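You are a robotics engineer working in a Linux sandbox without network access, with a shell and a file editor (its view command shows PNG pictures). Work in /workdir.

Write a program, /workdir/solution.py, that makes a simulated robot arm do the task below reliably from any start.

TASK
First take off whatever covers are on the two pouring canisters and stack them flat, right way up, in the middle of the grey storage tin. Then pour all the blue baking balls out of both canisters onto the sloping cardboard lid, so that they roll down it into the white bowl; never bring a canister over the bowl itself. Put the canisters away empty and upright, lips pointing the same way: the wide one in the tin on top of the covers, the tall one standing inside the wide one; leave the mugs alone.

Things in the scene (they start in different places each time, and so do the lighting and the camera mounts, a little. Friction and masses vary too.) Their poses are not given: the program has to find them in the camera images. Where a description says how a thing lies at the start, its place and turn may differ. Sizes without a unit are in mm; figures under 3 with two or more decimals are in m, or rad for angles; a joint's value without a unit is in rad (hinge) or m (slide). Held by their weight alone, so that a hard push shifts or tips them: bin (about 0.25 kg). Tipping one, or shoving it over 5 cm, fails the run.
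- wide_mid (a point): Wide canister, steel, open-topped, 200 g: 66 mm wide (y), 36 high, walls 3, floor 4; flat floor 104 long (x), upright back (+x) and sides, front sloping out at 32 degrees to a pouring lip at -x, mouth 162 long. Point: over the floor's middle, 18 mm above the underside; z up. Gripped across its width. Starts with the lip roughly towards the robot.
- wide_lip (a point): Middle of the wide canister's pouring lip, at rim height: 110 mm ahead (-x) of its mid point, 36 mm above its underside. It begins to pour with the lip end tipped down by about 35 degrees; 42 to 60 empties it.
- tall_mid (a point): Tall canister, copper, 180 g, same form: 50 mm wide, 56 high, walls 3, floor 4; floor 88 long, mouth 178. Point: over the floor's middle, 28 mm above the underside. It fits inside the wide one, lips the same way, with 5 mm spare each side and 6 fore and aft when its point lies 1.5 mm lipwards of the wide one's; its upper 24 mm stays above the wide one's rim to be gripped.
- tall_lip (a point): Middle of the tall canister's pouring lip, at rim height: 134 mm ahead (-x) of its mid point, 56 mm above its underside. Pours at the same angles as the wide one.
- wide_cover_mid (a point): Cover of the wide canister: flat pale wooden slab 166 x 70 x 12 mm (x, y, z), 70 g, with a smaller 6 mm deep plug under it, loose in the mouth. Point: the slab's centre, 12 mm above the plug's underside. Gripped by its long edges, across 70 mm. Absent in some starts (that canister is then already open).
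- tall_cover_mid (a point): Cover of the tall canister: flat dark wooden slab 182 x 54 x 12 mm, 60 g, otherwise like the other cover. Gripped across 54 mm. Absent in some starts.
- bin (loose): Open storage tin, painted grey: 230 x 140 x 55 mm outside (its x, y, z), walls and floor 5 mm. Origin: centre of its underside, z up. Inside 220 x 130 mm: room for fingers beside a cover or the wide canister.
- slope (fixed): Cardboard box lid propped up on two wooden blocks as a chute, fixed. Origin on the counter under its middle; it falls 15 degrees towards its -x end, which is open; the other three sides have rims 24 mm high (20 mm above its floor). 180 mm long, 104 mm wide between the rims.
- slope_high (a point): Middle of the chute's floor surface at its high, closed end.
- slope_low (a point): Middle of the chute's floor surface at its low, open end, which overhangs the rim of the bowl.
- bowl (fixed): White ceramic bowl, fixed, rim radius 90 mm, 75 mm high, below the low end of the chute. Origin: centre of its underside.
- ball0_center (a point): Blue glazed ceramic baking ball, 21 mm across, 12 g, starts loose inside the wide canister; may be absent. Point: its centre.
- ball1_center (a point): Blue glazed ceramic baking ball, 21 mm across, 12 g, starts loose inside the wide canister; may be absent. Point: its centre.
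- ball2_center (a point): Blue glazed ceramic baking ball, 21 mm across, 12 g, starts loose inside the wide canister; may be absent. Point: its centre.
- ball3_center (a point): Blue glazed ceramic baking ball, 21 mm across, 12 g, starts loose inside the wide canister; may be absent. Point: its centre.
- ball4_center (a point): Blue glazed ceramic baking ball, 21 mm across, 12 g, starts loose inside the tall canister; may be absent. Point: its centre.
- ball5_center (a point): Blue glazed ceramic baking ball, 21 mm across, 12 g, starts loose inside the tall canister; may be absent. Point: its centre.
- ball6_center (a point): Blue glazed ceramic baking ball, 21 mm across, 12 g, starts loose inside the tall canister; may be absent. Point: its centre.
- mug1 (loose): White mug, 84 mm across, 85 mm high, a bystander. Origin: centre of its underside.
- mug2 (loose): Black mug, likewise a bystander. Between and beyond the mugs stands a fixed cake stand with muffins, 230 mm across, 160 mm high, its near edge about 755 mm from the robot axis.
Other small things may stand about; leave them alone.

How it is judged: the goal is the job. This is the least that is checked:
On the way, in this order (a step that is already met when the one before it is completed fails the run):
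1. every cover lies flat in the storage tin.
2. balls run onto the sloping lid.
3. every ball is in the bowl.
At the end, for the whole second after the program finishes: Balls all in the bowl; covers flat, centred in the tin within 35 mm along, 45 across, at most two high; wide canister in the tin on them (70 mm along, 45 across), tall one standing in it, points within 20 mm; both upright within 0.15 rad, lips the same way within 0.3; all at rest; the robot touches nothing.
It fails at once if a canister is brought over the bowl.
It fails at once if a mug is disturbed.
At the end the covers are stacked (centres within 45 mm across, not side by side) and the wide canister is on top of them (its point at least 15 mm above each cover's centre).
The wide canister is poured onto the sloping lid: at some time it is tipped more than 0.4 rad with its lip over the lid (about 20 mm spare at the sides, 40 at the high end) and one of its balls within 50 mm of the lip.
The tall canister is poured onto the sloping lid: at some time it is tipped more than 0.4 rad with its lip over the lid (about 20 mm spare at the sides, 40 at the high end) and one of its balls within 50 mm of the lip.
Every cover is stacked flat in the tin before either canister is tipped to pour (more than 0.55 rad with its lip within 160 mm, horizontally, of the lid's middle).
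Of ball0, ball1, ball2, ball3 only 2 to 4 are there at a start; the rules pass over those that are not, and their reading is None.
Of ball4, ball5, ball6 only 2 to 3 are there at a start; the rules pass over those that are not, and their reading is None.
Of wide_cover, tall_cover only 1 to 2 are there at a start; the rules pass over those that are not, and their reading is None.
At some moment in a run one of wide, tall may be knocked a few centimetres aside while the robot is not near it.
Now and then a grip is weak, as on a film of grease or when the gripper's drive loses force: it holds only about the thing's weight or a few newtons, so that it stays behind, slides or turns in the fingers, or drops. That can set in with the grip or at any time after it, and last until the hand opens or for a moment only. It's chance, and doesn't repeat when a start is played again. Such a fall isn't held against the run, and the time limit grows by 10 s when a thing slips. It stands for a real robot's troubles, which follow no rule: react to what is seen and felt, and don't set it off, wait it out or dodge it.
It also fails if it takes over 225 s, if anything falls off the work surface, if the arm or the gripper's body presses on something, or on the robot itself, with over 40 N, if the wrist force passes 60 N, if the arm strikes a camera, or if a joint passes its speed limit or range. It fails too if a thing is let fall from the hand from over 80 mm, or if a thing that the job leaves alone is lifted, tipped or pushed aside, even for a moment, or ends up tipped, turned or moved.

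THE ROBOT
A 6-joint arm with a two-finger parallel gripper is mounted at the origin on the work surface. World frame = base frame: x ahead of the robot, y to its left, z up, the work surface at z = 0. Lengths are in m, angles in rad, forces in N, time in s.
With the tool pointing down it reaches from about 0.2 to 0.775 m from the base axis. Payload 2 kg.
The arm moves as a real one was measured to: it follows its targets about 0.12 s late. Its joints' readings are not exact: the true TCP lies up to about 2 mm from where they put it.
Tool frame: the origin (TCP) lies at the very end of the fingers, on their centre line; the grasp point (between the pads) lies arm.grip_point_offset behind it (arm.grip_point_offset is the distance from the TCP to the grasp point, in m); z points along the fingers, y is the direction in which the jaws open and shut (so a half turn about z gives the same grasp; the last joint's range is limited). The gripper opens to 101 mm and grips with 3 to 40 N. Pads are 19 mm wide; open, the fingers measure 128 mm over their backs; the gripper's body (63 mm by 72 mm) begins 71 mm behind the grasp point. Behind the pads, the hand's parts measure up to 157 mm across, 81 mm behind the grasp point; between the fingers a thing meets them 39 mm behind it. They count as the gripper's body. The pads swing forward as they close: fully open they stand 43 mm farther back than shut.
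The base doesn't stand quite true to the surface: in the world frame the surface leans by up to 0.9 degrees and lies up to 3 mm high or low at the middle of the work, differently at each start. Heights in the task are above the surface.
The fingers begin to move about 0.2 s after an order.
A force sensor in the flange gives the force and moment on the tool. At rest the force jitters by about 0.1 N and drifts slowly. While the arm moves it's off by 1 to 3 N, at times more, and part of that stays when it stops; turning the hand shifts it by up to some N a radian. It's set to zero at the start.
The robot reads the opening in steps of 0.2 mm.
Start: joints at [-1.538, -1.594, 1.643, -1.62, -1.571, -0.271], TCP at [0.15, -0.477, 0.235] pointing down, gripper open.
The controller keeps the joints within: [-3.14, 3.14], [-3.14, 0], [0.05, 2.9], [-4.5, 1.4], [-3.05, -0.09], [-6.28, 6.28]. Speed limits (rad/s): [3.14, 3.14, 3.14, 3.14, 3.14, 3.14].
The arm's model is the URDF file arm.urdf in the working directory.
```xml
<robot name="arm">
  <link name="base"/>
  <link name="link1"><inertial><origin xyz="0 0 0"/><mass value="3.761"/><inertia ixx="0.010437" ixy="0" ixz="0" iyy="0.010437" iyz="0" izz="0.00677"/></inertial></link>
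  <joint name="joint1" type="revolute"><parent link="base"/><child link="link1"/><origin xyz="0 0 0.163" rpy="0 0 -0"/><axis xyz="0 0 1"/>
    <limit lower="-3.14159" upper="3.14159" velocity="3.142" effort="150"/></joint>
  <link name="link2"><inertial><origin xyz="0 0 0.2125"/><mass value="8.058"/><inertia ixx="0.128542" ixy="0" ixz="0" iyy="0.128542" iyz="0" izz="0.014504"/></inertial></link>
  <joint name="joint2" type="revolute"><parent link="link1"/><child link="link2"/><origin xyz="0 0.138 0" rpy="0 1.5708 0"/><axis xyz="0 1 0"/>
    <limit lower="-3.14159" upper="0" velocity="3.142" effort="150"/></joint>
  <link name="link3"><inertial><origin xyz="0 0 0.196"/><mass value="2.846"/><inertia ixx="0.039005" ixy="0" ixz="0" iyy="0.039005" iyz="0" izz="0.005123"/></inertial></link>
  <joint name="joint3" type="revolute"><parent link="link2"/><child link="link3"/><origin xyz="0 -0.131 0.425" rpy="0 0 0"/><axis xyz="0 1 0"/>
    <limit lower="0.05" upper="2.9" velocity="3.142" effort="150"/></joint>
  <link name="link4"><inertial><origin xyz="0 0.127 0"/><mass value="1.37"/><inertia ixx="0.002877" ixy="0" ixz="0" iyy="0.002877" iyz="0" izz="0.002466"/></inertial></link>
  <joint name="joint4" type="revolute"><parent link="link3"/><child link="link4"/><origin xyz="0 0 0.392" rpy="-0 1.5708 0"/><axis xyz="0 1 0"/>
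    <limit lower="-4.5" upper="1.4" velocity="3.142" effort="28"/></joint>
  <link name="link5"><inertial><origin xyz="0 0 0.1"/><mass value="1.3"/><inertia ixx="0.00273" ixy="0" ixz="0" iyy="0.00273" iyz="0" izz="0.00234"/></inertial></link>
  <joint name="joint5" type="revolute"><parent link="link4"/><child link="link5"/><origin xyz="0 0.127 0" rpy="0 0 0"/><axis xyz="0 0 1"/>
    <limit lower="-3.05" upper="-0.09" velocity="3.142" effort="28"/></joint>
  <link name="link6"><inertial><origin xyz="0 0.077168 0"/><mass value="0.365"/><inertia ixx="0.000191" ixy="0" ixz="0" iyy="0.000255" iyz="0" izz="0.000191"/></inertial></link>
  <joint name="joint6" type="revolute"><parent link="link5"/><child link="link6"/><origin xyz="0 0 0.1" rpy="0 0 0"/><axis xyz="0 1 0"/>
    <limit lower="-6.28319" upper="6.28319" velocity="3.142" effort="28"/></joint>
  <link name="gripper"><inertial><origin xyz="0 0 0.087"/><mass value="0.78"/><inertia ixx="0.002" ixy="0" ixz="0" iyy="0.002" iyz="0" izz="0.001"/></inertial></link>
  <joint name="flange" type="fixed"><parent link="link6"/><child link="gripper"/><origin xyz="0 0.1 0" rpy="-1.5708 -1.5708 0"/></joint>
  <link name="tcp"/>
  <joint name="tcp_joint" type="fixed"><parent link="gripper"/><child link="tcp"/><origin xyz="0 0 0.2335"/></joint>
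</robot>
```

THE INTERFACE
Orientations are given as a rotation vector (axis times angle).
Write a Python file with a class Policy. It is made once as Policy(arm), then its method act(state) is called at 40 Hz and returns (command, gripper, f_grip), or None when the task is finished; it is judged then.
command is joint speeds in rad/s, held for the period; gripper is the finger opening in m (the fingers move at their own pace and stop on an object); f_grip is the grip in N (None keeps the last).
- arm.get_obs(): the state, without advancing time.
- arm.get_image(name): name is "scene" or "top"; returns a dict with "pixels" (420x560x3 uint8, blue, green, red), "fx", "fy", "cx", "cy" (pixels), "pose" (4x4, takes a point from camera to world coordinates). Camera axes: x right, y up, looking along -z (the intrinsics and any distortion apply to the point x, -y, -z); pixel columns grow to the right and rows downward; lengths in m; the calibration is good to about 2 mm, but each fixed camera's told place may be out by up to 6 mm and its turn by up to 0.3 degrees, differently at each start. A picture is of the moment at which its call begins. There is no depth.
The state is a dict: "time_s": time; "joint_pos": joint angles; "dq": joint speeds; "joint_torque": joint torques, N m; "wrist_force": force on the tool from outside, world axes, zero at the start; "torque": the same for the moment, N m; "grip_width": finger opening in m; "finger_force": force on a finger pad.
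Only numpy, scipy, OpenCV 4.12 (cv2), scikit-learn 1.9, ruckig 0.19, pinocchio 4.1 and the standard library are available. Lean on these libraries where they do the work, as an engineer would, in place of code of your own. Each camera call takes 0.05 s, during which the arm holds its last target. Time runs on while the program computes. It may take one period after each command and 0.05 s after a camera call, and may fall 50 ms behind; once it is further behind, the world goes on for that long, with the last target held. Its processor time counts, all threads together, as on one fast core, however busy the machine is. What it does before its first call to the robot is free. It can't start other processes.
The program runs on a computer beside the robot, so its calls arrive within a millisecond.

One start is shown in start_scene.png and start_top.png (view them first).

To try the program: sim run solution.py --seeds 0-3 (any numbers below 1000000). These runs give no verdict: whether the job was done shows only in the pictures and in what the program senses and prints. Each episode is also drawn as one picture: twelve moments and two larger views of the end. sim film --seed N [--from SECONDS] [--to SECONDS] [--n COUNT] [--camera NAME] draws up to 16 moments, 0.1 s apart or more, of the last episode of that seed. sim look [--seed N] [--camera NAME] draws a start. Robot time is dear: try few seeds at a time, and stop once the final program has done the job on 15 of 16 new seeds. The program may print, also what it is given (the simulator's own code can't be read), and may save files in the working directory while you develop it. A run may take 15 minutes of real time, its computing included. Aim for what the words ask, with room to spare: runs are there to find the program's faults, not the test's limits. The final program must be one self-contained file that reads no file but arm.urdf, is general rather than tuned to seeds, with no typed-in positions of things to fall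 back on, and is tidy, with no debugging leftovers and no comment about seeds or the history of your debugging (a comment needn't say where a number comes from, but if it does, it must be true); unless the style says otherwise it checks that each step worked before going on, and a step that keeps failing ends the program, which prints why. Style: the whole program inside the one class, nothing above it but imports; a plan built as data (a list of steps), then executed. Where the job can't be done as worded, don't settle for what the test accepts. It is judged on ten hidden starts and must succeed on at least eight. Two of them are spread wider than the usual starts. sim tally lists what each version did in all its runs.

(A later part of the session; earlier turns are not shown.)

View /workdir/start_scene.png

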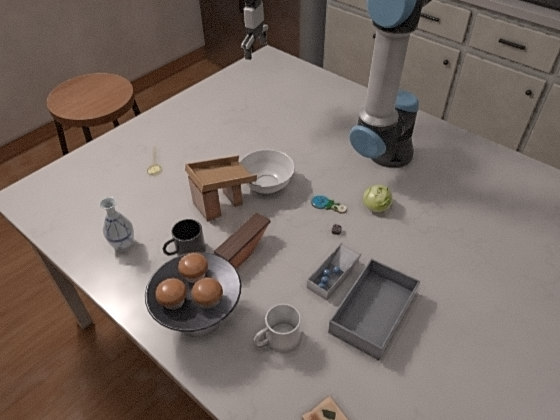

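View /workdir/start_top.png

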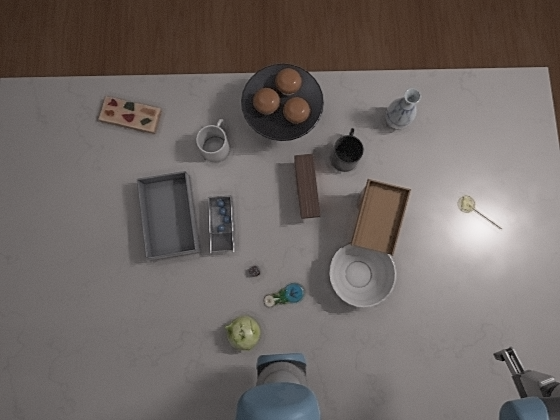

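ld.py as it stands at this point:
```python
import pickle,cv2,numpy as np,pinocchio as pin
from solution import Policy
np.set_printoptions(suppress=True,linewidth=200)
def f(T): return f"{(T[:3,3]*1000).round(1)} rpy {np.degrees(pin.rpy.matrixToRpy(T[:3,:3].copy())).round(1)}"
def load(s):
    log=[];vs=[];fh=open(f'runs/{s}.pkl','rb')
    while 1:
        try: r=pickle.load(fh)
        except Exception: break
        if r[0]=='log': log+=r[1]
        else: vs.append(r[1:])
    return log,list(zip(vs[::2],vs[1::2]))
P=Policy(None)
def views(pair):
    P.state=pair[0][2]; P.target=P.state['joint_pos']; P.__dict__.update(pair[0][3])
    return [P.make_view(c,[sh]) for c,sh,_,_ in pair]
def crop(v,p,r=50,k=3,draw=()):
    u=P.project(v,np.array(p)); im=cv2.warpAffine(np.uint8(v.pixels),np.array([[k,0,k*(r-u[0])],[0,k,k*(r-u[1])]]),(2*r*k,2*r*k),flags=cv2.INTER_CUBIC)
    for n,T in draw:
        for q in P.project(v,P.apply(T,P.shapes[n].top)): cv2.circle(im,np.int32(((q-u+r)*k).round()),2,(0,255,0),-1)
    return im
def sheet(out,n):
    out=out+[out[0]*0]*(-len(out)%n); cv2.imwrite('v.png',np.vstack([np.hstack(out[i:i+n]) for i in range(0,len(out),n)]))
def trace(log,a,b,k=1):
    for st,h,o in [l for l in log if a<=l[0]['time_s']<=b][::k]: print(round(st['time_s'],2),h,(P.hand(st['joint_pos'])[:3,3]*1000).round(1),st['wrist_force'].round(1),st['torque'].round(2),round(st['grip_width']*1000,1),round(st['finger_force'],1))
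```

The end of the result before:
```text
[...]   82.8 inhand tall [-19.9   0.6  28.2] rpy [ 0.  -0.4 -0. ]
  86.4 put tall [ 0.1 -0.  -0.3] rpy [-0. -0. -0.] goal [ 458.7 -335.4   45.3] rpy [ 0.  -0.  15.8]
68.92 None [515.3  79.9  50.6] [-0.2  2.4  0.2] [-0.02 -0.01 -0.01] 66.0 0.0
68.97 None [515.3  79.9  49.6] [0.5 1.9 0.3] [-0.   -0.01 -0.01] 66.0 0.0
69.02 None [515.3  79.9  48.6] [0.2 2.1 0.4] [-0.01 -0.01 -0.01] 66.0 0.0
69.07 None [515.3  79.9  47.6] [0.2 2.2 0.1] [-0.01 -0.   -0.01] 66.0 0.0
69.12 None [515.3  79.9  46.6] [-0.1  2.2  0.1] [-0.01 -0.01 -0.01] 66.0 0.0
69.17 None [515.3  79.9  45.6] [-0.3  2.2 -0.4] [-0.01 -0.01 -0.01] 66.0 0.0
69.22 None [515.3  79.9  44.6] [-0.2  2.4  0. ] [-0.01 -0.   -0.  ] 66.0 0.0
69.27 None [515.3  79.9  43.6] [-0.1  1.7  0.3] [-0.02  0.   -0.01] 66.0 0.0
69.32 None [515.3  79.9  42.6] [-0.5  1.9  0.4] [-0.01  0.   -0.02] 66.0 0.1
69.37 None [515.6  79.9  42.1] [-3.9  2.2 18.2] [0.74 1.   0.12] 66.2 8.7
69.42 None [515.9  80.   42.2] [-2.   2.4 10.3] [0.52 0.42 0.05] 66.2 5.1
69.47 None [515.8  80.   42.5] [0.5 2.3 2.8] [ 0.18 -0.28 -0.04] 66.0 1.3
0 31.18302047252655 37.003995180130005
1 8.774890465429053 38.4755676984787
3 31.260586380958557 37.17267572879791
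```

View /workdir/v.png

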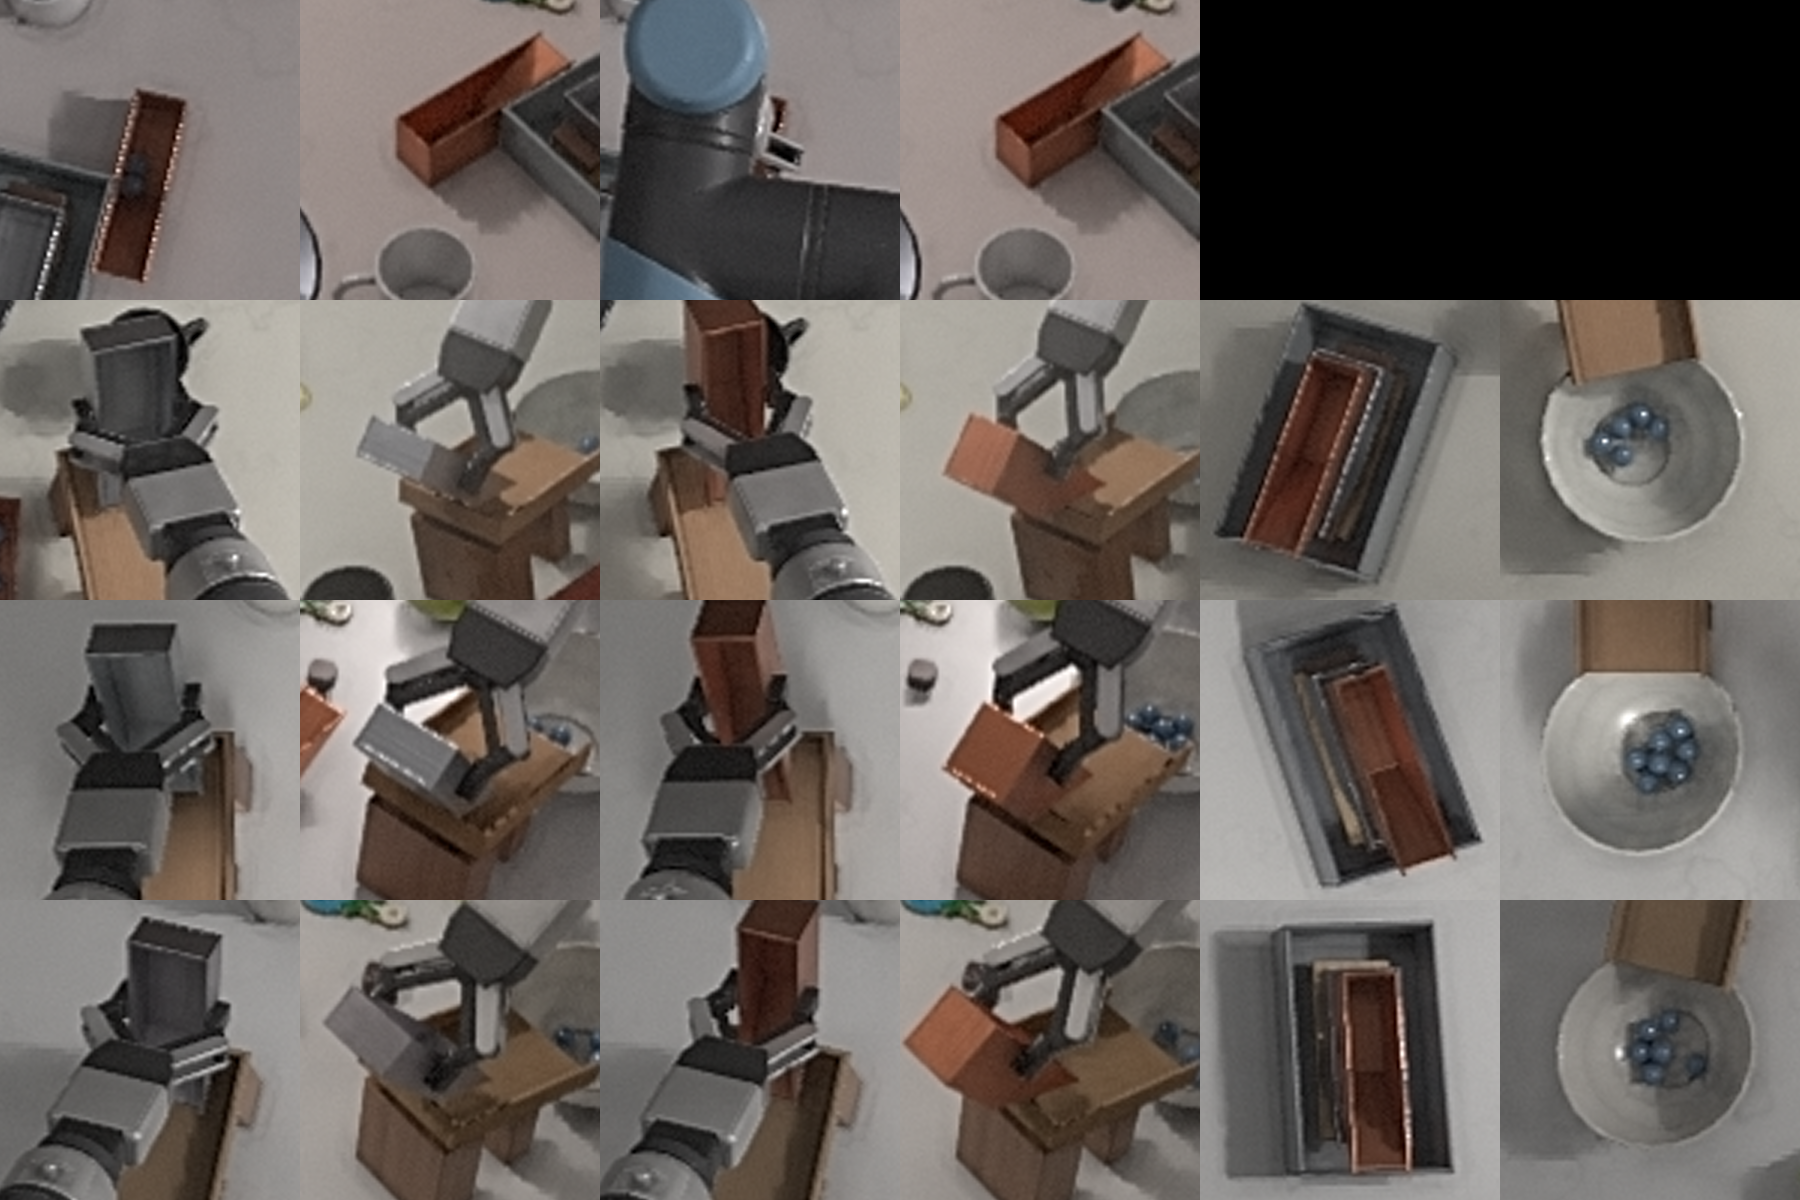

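```bash
cd /workdir; python3 - <<'E'
from ld import *
out=[]
for s in range(4):
    log,vs=load(s); print('seed',s)
    if s==1:
        t=[l[0]['time_s'] for l in log if l[1] and l[0]['finger_force']<28]; print(t[0],t[-1],len(t)); trace(log,t[0]-.1,t[0]+1,3)
    V=views(vs[7]); W=dict(P.where); print(np.round(P.round_things,3).tolist(),[f(W[n]) for n in('wide','tall')])
    for p in vs[7:]:
        V=views(p)
        if P.hand()[0,3]<.25: print(round(p[0][2]['time_s'],1),[(n,(np.linalg.inv(W[n])@r[0]*1000)[:3,3].round(1).tolist(),round(float(r[1]),2)) for n in('wide','tall') for r in [P.fit(n,W[n],V,[.004,.004,.003,0,0,.04])]])
        if P.hand()[0,3]<.25 and 35<p[0][2]['time_s']<38.4 and len(out)<8*(s+1)//2 and s<3: out+=[crop(v,P.apply(W[n],(-.03,0,.03)),40,5,[(n,W[n])]) for n in('wide','tall') for v in V]
sheet(out,4)
E
```

View /workdir/v.png

```text
seed 0
[[0.776, -0.204], [0.824, 0.0], [0.72, 0.168], [0.252, 0.1], [0.864, 0.084], [0.744, -0.108]] ['[606.   91.2   2.7] rpy [ 0.  -0.  14.1]', '[598.1 -59.2   1. ] rpy [ 0.   0.  -4.7]']
11.9 [('wide', [-1.3, -0.9, 7.2], 0.56), ('tall', [1.6, -0.5, 8.8], 0.62)]
24.4 [('wide', [-2.7, 3.0, -1.3], 0.51), ('tall', [1.0, 0.3, 0.2], 0.59)]
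24.8 [('wide', [-3.0, 3.0, -1.0], 0.51), ('tall', [0.9, -0.5, 9.7], 0.64)]
38.3 [('wide', [-2.2, 2.9, -1.1], 0.52), ('tall', [0.9, 1.1, 1.0], 0.63)]
38.7 [('wide', [-2.5, 2.9, -1.4], 0.52), ('tall', [1.0, 1.0, 1.3], 0.63)]
42.5 [('wide', [2.7, 0.5, -0.8], 0.04), ('tall', [1.1, 1.2, 1.2], 0.63)]
65.3 [('wide', [2.7, 2.8, -1.9], 0.05), ('tall', [1.1, 1.0, 1.1], 0.63)]
65.7 [('wide', [3.1, 4.6, -1.4], 0.05), ('tall', [1.0, 1.0, 1.0], 0.63)]
89.4 [('wide', [4.6, 2.3, -1.0], 0.04), ('tall', [-1.6, -6.8, 2.4], 0.05)]
seed 1
29.65 34.7 195
29.55 None [593.1  46.6  42.4] [1.3 8.1 3.9] [0.09 0.04 0.14] 53.2 32.0
29.62 tall_cover [593.1  46.6  42.4] [1.7 7.8 2.9] [ 0.04 -0.09  0.12] 53.2 31.9
29.7 tall_cover [592.9  46.6  42.2] [1.8 7.9 0.7] [ 0.05 -0.11  0.12] 53.6 14.1
29.77 tall_cover [592.7  46.6  42.5] [ 0.7  7.9 -0.6] [ 0.04 -0.02  0.13] 53.6 13.4
29.85 tall_cover [592.6  46.6  44.9] [ 2.   7.6 -1.2] [ 0.05 -0.01  0.13] 53.6 13.3
29.93 tall_cover [592.6  46.6  50.4] [ 1.6  7.1 -0.8] [ 0.04 -0.02  0.12] 53.6 13.3
30.0 tall_cover [592.6  46.6  58.9] [ 2.5  7.9 -1.7] [ 0.05 -0.01  0.13] 53.6 13.3
30.07 tall_cover [592.8  46.6  69.4] [ 2.4  7.4 -0.3] [ 0.04 -0.01  0.12] 53.6 13.3
30.15 tall_cover [592.9  46.6  80.1] [0.9 7.5 0.1] [ 0.05 -0.    0.13] 53.6 13.3
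30.23 tall_cover [593.   46.6  89.1] [ 1.7  7.6 -0.2] [ 0.05 -0.01  0.13] 53.6 13.3
30.3 tall_cover [593.1  46.6  95.1] [1.7 8.  0.4] [ 0.04 -0.01  0.13] 53.6 13.3
30.38 tall_cover [593.   46.6  97.9] [2.  7.8 0.1] [ 0.04 -0.01  0.13] 53.6 13.3
30.45 tall_cover [592.9  46.4  98.8] [ 2.   8.1 -0.8] [ 0.06 -0.02  0.14] 53.6 13.3
30.52 tall_cover [592.5  45.8  99. ] [ 1.8  8.  -0.7] [ 0.1  -0.04  0.13] 53.6 13.3
30.6 tall_cover [591.5  43.5  99. ] [ 2.3  8.5 -0.4] [ 0.13 -0.04  0.13] 53.6 13.3
[[0.764, -0.188], [0.248, 0.1], [0.776, 0.212], [0.348, 0.28], [0.644, -0.16]] ['[ 638.2 -164.9   -2.1] rpy [  0.   -0.  -13.7]', '[636.3  58.1  -1.8] rpy [-0.   0.  14.7]']
11.9 [('wide', [2.1, 0.8, 0.5], 0.58), ('tall', [1.2, -0.2, 1.7], 0.68)]
24.6 [('wide', [4.3, 3.2, 1.8], 0.61), ('tall', [1.5, -0.3, 2.5], 0.72)]
25.0 [('wide', [4.4, 3.0, 1.4], 0.62), ('tall', [1.4, -0.1, 2.7], 0.72)]
37.3 [('wide', [4.4, 3.1, 1.6], 0.61), ('tall', [-0.6, 5.0, -1.6], 0.07)]
37.7 [('wide', [4.4, 2.9, 1.4], 0.61), ('tall', [-2.1, 3.6, -1.3], 0.06)]
64.2 [('wide', [3.1, 0.6, 1.3], 0.02), ('tall', [-0.2, 5.4, -2.1], 0.07)]
64.7 [('wide', [2.7, 2.9, 0.3], 0.01), ('tall', [2.6, 3.4, -0.7], 0.06)]
88.3 [('wide', [3.2, 0.9, -0.4], 0.01), ('tall', [0.4, 0.7, -1.4], -0.01)]
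seed 2
[[0.752, -0.156], [0.716, 0.176], [0.864, 0.088], [0.864, 0.0], [0.576, 0.1], [0.74, -0.064]] ['[ 548.1 -213.1   -3.9] rpy [ 0.   0.  11.7]', '[580.1  36.8  -0.1] rpy [ 0.  -0.  -7.2]']
12.2 [('wide', [-0.7, -0.1, -1.8], 0.58), ('tall', [-0.0, -0.3, 8.8], 0.75)]
25.6 [('wide', [1.7, 2.1, -1.8], 0.59), ('tall', [-0.6, -0.4, 8.5], 0.75)]
26.0 [('wide', [1.2, 2.1, -1.9], 0.59), ('tall', [-0.4, -0.3, 8.9], 0.74)]
37.5 [('wide', [1.3, 2.1, -1.7], 0.59), ('tall', [0.2, 1.9, -0.2], 0.65)]
37.9 [('wide', [1.2, 2.1, -1.9], 0.59), ('tall', [0.2, 1.9, -0.1], 0.65)]
62.5 [('wide', [0.6, -5.6, 0.9], -0.01), ('tall', [-2.4, -19.2, 1.7], 0.14)]
62.9 [('wide', [0.2, -5.7, 1.3], -0.01), ('tall', [-2.0, -20.2, 1.0], 0.13)]
72.0 [('wide', [0.0, -4.9, 1.1], -0.01), ('tall', [-4.9, -13.6, 1.7], 0.12)]
80.9 [('wide', [0.4, -5.2, 1.6], -0.01), ('tall', [-5.3, -17.2, -0.6], 0.12)]
89.8 [('wide', [0.1, -5.9, 2.1], -0.01), ('tall', [-4.6, -20.3, 1.2], 0.14)]
seed 3
[[0.748, -0.124], [0.796, 0.172], [0.248, 0.1], [0.732, -0.024], [0.344, -0.272], [0.368, 0.26]] ['[582.9  50.8  -3.7] rpy [ -0.   -0.  -16.4]', '[ 609.7 -185.    -3.2] rpy [ -0.   0. -31.]']
12.2 [('wide', [0.2, 1.7, 3.4], 0.64), ('tall', [-0.2, 0.0, 0.2], 0.62)]
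24.9 [('wide', [0.4, 2.4, 2.3], 0.58), ('tall', [0.1, -0.1, -0.1], 0.62)]
25.3 [('wide', [0.5, 2.5, 1.9], 0.58), ('tall', [-0.1, -0.1, -0.2], 0.62)]
47.5 [('wide', [-2.0, 2.9, -0.6], 0.03), ('tall', [-5.7, -4.8, 0.4], 0.14)]
47.9 [('wide', [-0.2, 1.7, -0.1], 0.03), ('tall', [-1.4, -7.5, -0.3], 0.14)]
72.0 [('wide', [-1.4, -0.1, 0.0], 0.0), ('tall', [-3.6, -4.3, -0.9], 0.03)]
```

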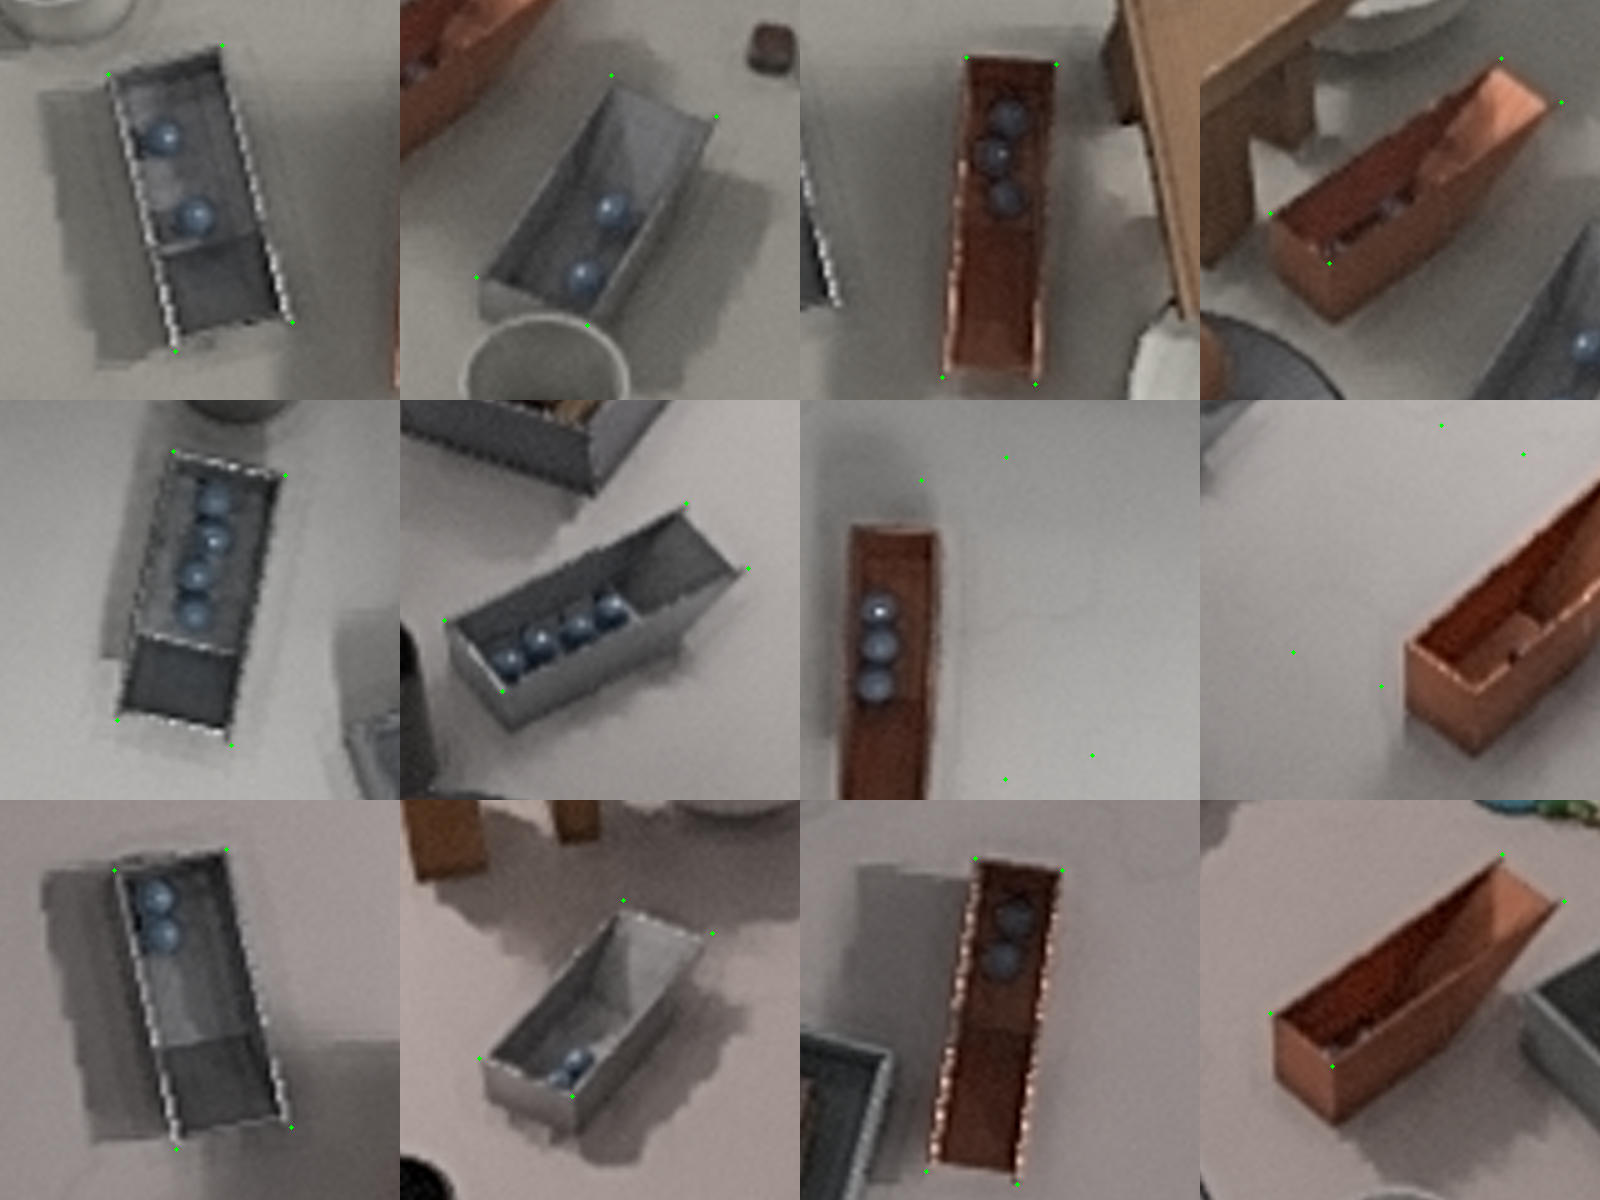

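```bash
cd /workdir; cat > t3.py <<'E'
from ld import *
import copy
D={'wide':[],'tall':[]}
for s in range(4):
    log,vs=load(s); seen=set()
    for a,b in zip(vs[7:],vs[8:]):
        views(b); W=dict(P.where); hb=P.hand(); held=P.held; V=views(a)
        if P.hand()[0,3]<.25 and hb[0,3]>.3 and not held and a[0][2]['time_s']>(30 if s<3 else 20):
            n=min(D,key=lambda n:np.linalg.norm(W[n][:2,3]-hb[:2,3]))
            if n not in seen: D[n].append((V,W[n])); seen.add(n)
        if P.held in D and abs(P.hand()[2,0])>.5: D[P.held].append((V,P.hand()@P.in_hand))
T0=copy.deepcopy(P.THINGS)
for n in D:
    print(n,len(D[n]))
    for dl,dz,db,dw,df in [(0,0,0,0,0),(2,0,0,0,0),(4,0,0,0,0),(6,0,0,0,0),(4,0,0,-1.5,0),(4,0,0,-3,0),(4,0,0,1.5,0),(3,0,-1,0,0),(4,0,0,0,-4),(4,0,0,0,4),(4,0,0,0,8),(4,-2,0,0,0),(4,2,0,0,0)]:
        p,w,g=T0[n]; P.THINGS[n]=(np.array(p)+[(df,0),(db,0),(db,dz),(dl,dz)],w+dw,g); P.shapes[n]=P.make_shape(n)
        r=[max(P.fit(n,T,V,[.004,.003,.003,0,0,.02])[1] for _ in range(2)) for V,T in D[n]]; print(dl,dz,db,dw,df,np.round(r,2),np.mean(r).round(3))
E
OMP_NUM_THREADS=1 python3 t3.py
```

```text
wide 8
0 0 0 0 0 [0.52 0.48 0.62 0.61 0.59 0.63 0.58 0.56] 0.576
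2 0 0 0 0 [0.54 0.49 0.66 0.62 0.61 0.64 0.6  0.56] 0.589
4 0 0 0 0 [0.56 0.5  0.68 0.63 0.63 0.64 0.61 0.56] 0.602
6 0 0 0 0 [0.58 0.5  0.67 0.63 0.64 0.65 0.62 0.56] 0.605
4 0 0 -1.5 0 [0.59 0.5  0.68 0.62 0.64 0.64 0.66 0.58] 0.615
4 0 0 -3 0 [0.57 0.48 0.65 0.59 0.63 0.63 0.66 0.58] 0.599
4 0 0 1.5 0 [0.5  0.47 0.67 0.6  0.58 0.63 0.55 0.52] 0.565
3 0 -1 0 0 [0.56 0.5  0.68 0.63 0.63 0.64 0.61 0.56] 0.603
4 0 0 0 -4 [0.56 0.49 0.68 0.64 0.62 0.64 0.61 0.56] 0.601
4 0 0 0 4 [0.56 0.51 0.68 0.63 0.62 0.64 0.61 0.56] 0.602
4 0 0 0 8 [0.56 0.51 0.68 0.63 0.62 0.63 0.61 0.57] 0.601
4 -2 0 0 0 [0.56 0.49 0.68 0.65 0.62 0.62 0.61 0.54] 0.597
4 2 0 0 0 [0.56 0.48 0.67 0.59 0.62 0.63 0.61 0.55] 0.59
tall 7
0 0 0 0 0 [0.64 0.67 0.65 0.57 0.6  0.64 0.71] 0.64
2 0 0 0 0 [0.64 0.68 0.68 0.57 0.62 0.67 0.72] 0.654
4 0 0 0 0 [0.65 0.69 0.71 0.57 0.65 0.68 0.72] 0.666
6 0 0 0 0 [0.66 0.68 0.72 0.57 0.67 0.68 0.72] 0.672
4 0 0 -1.5 0 [0.66 0.69 0.74 0.62 0.65 0.7  0.74] 0.685
4 0 0 -3 0 [0.67 0.66 0.74 0.62 0.64 0.73 0.72] 0.682
4 0 0 1.5 0 [0.63 0.65 0.65 0.51 0.64 0.65 0.66] 0.626
3 0 -1 0 0 [0.65 0.69 0.71 0.58 0.65 0.68 0.72] 0.668
4 0 0 0 -4 [0.65 0.69 0.7  0.57 0.65 0.68 0.71] 0.663
4 0 0 0 4 [0.65 0.69 0.71 0.58 0.65 0.68 0.72] 0.67
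4 0 0 0 8 [0.65 0.68 0.71 0.58 0.65 0.68 0.72] 0.67
4 -2 0 0 0 [0.65 0.67 0.72 0.54 0.65 0.69 0.7 ] 0.66
4 2 0 0 0 [0.64 0.67 0.69 0.58 0.63 0.66 0.7 ] 0.654
```

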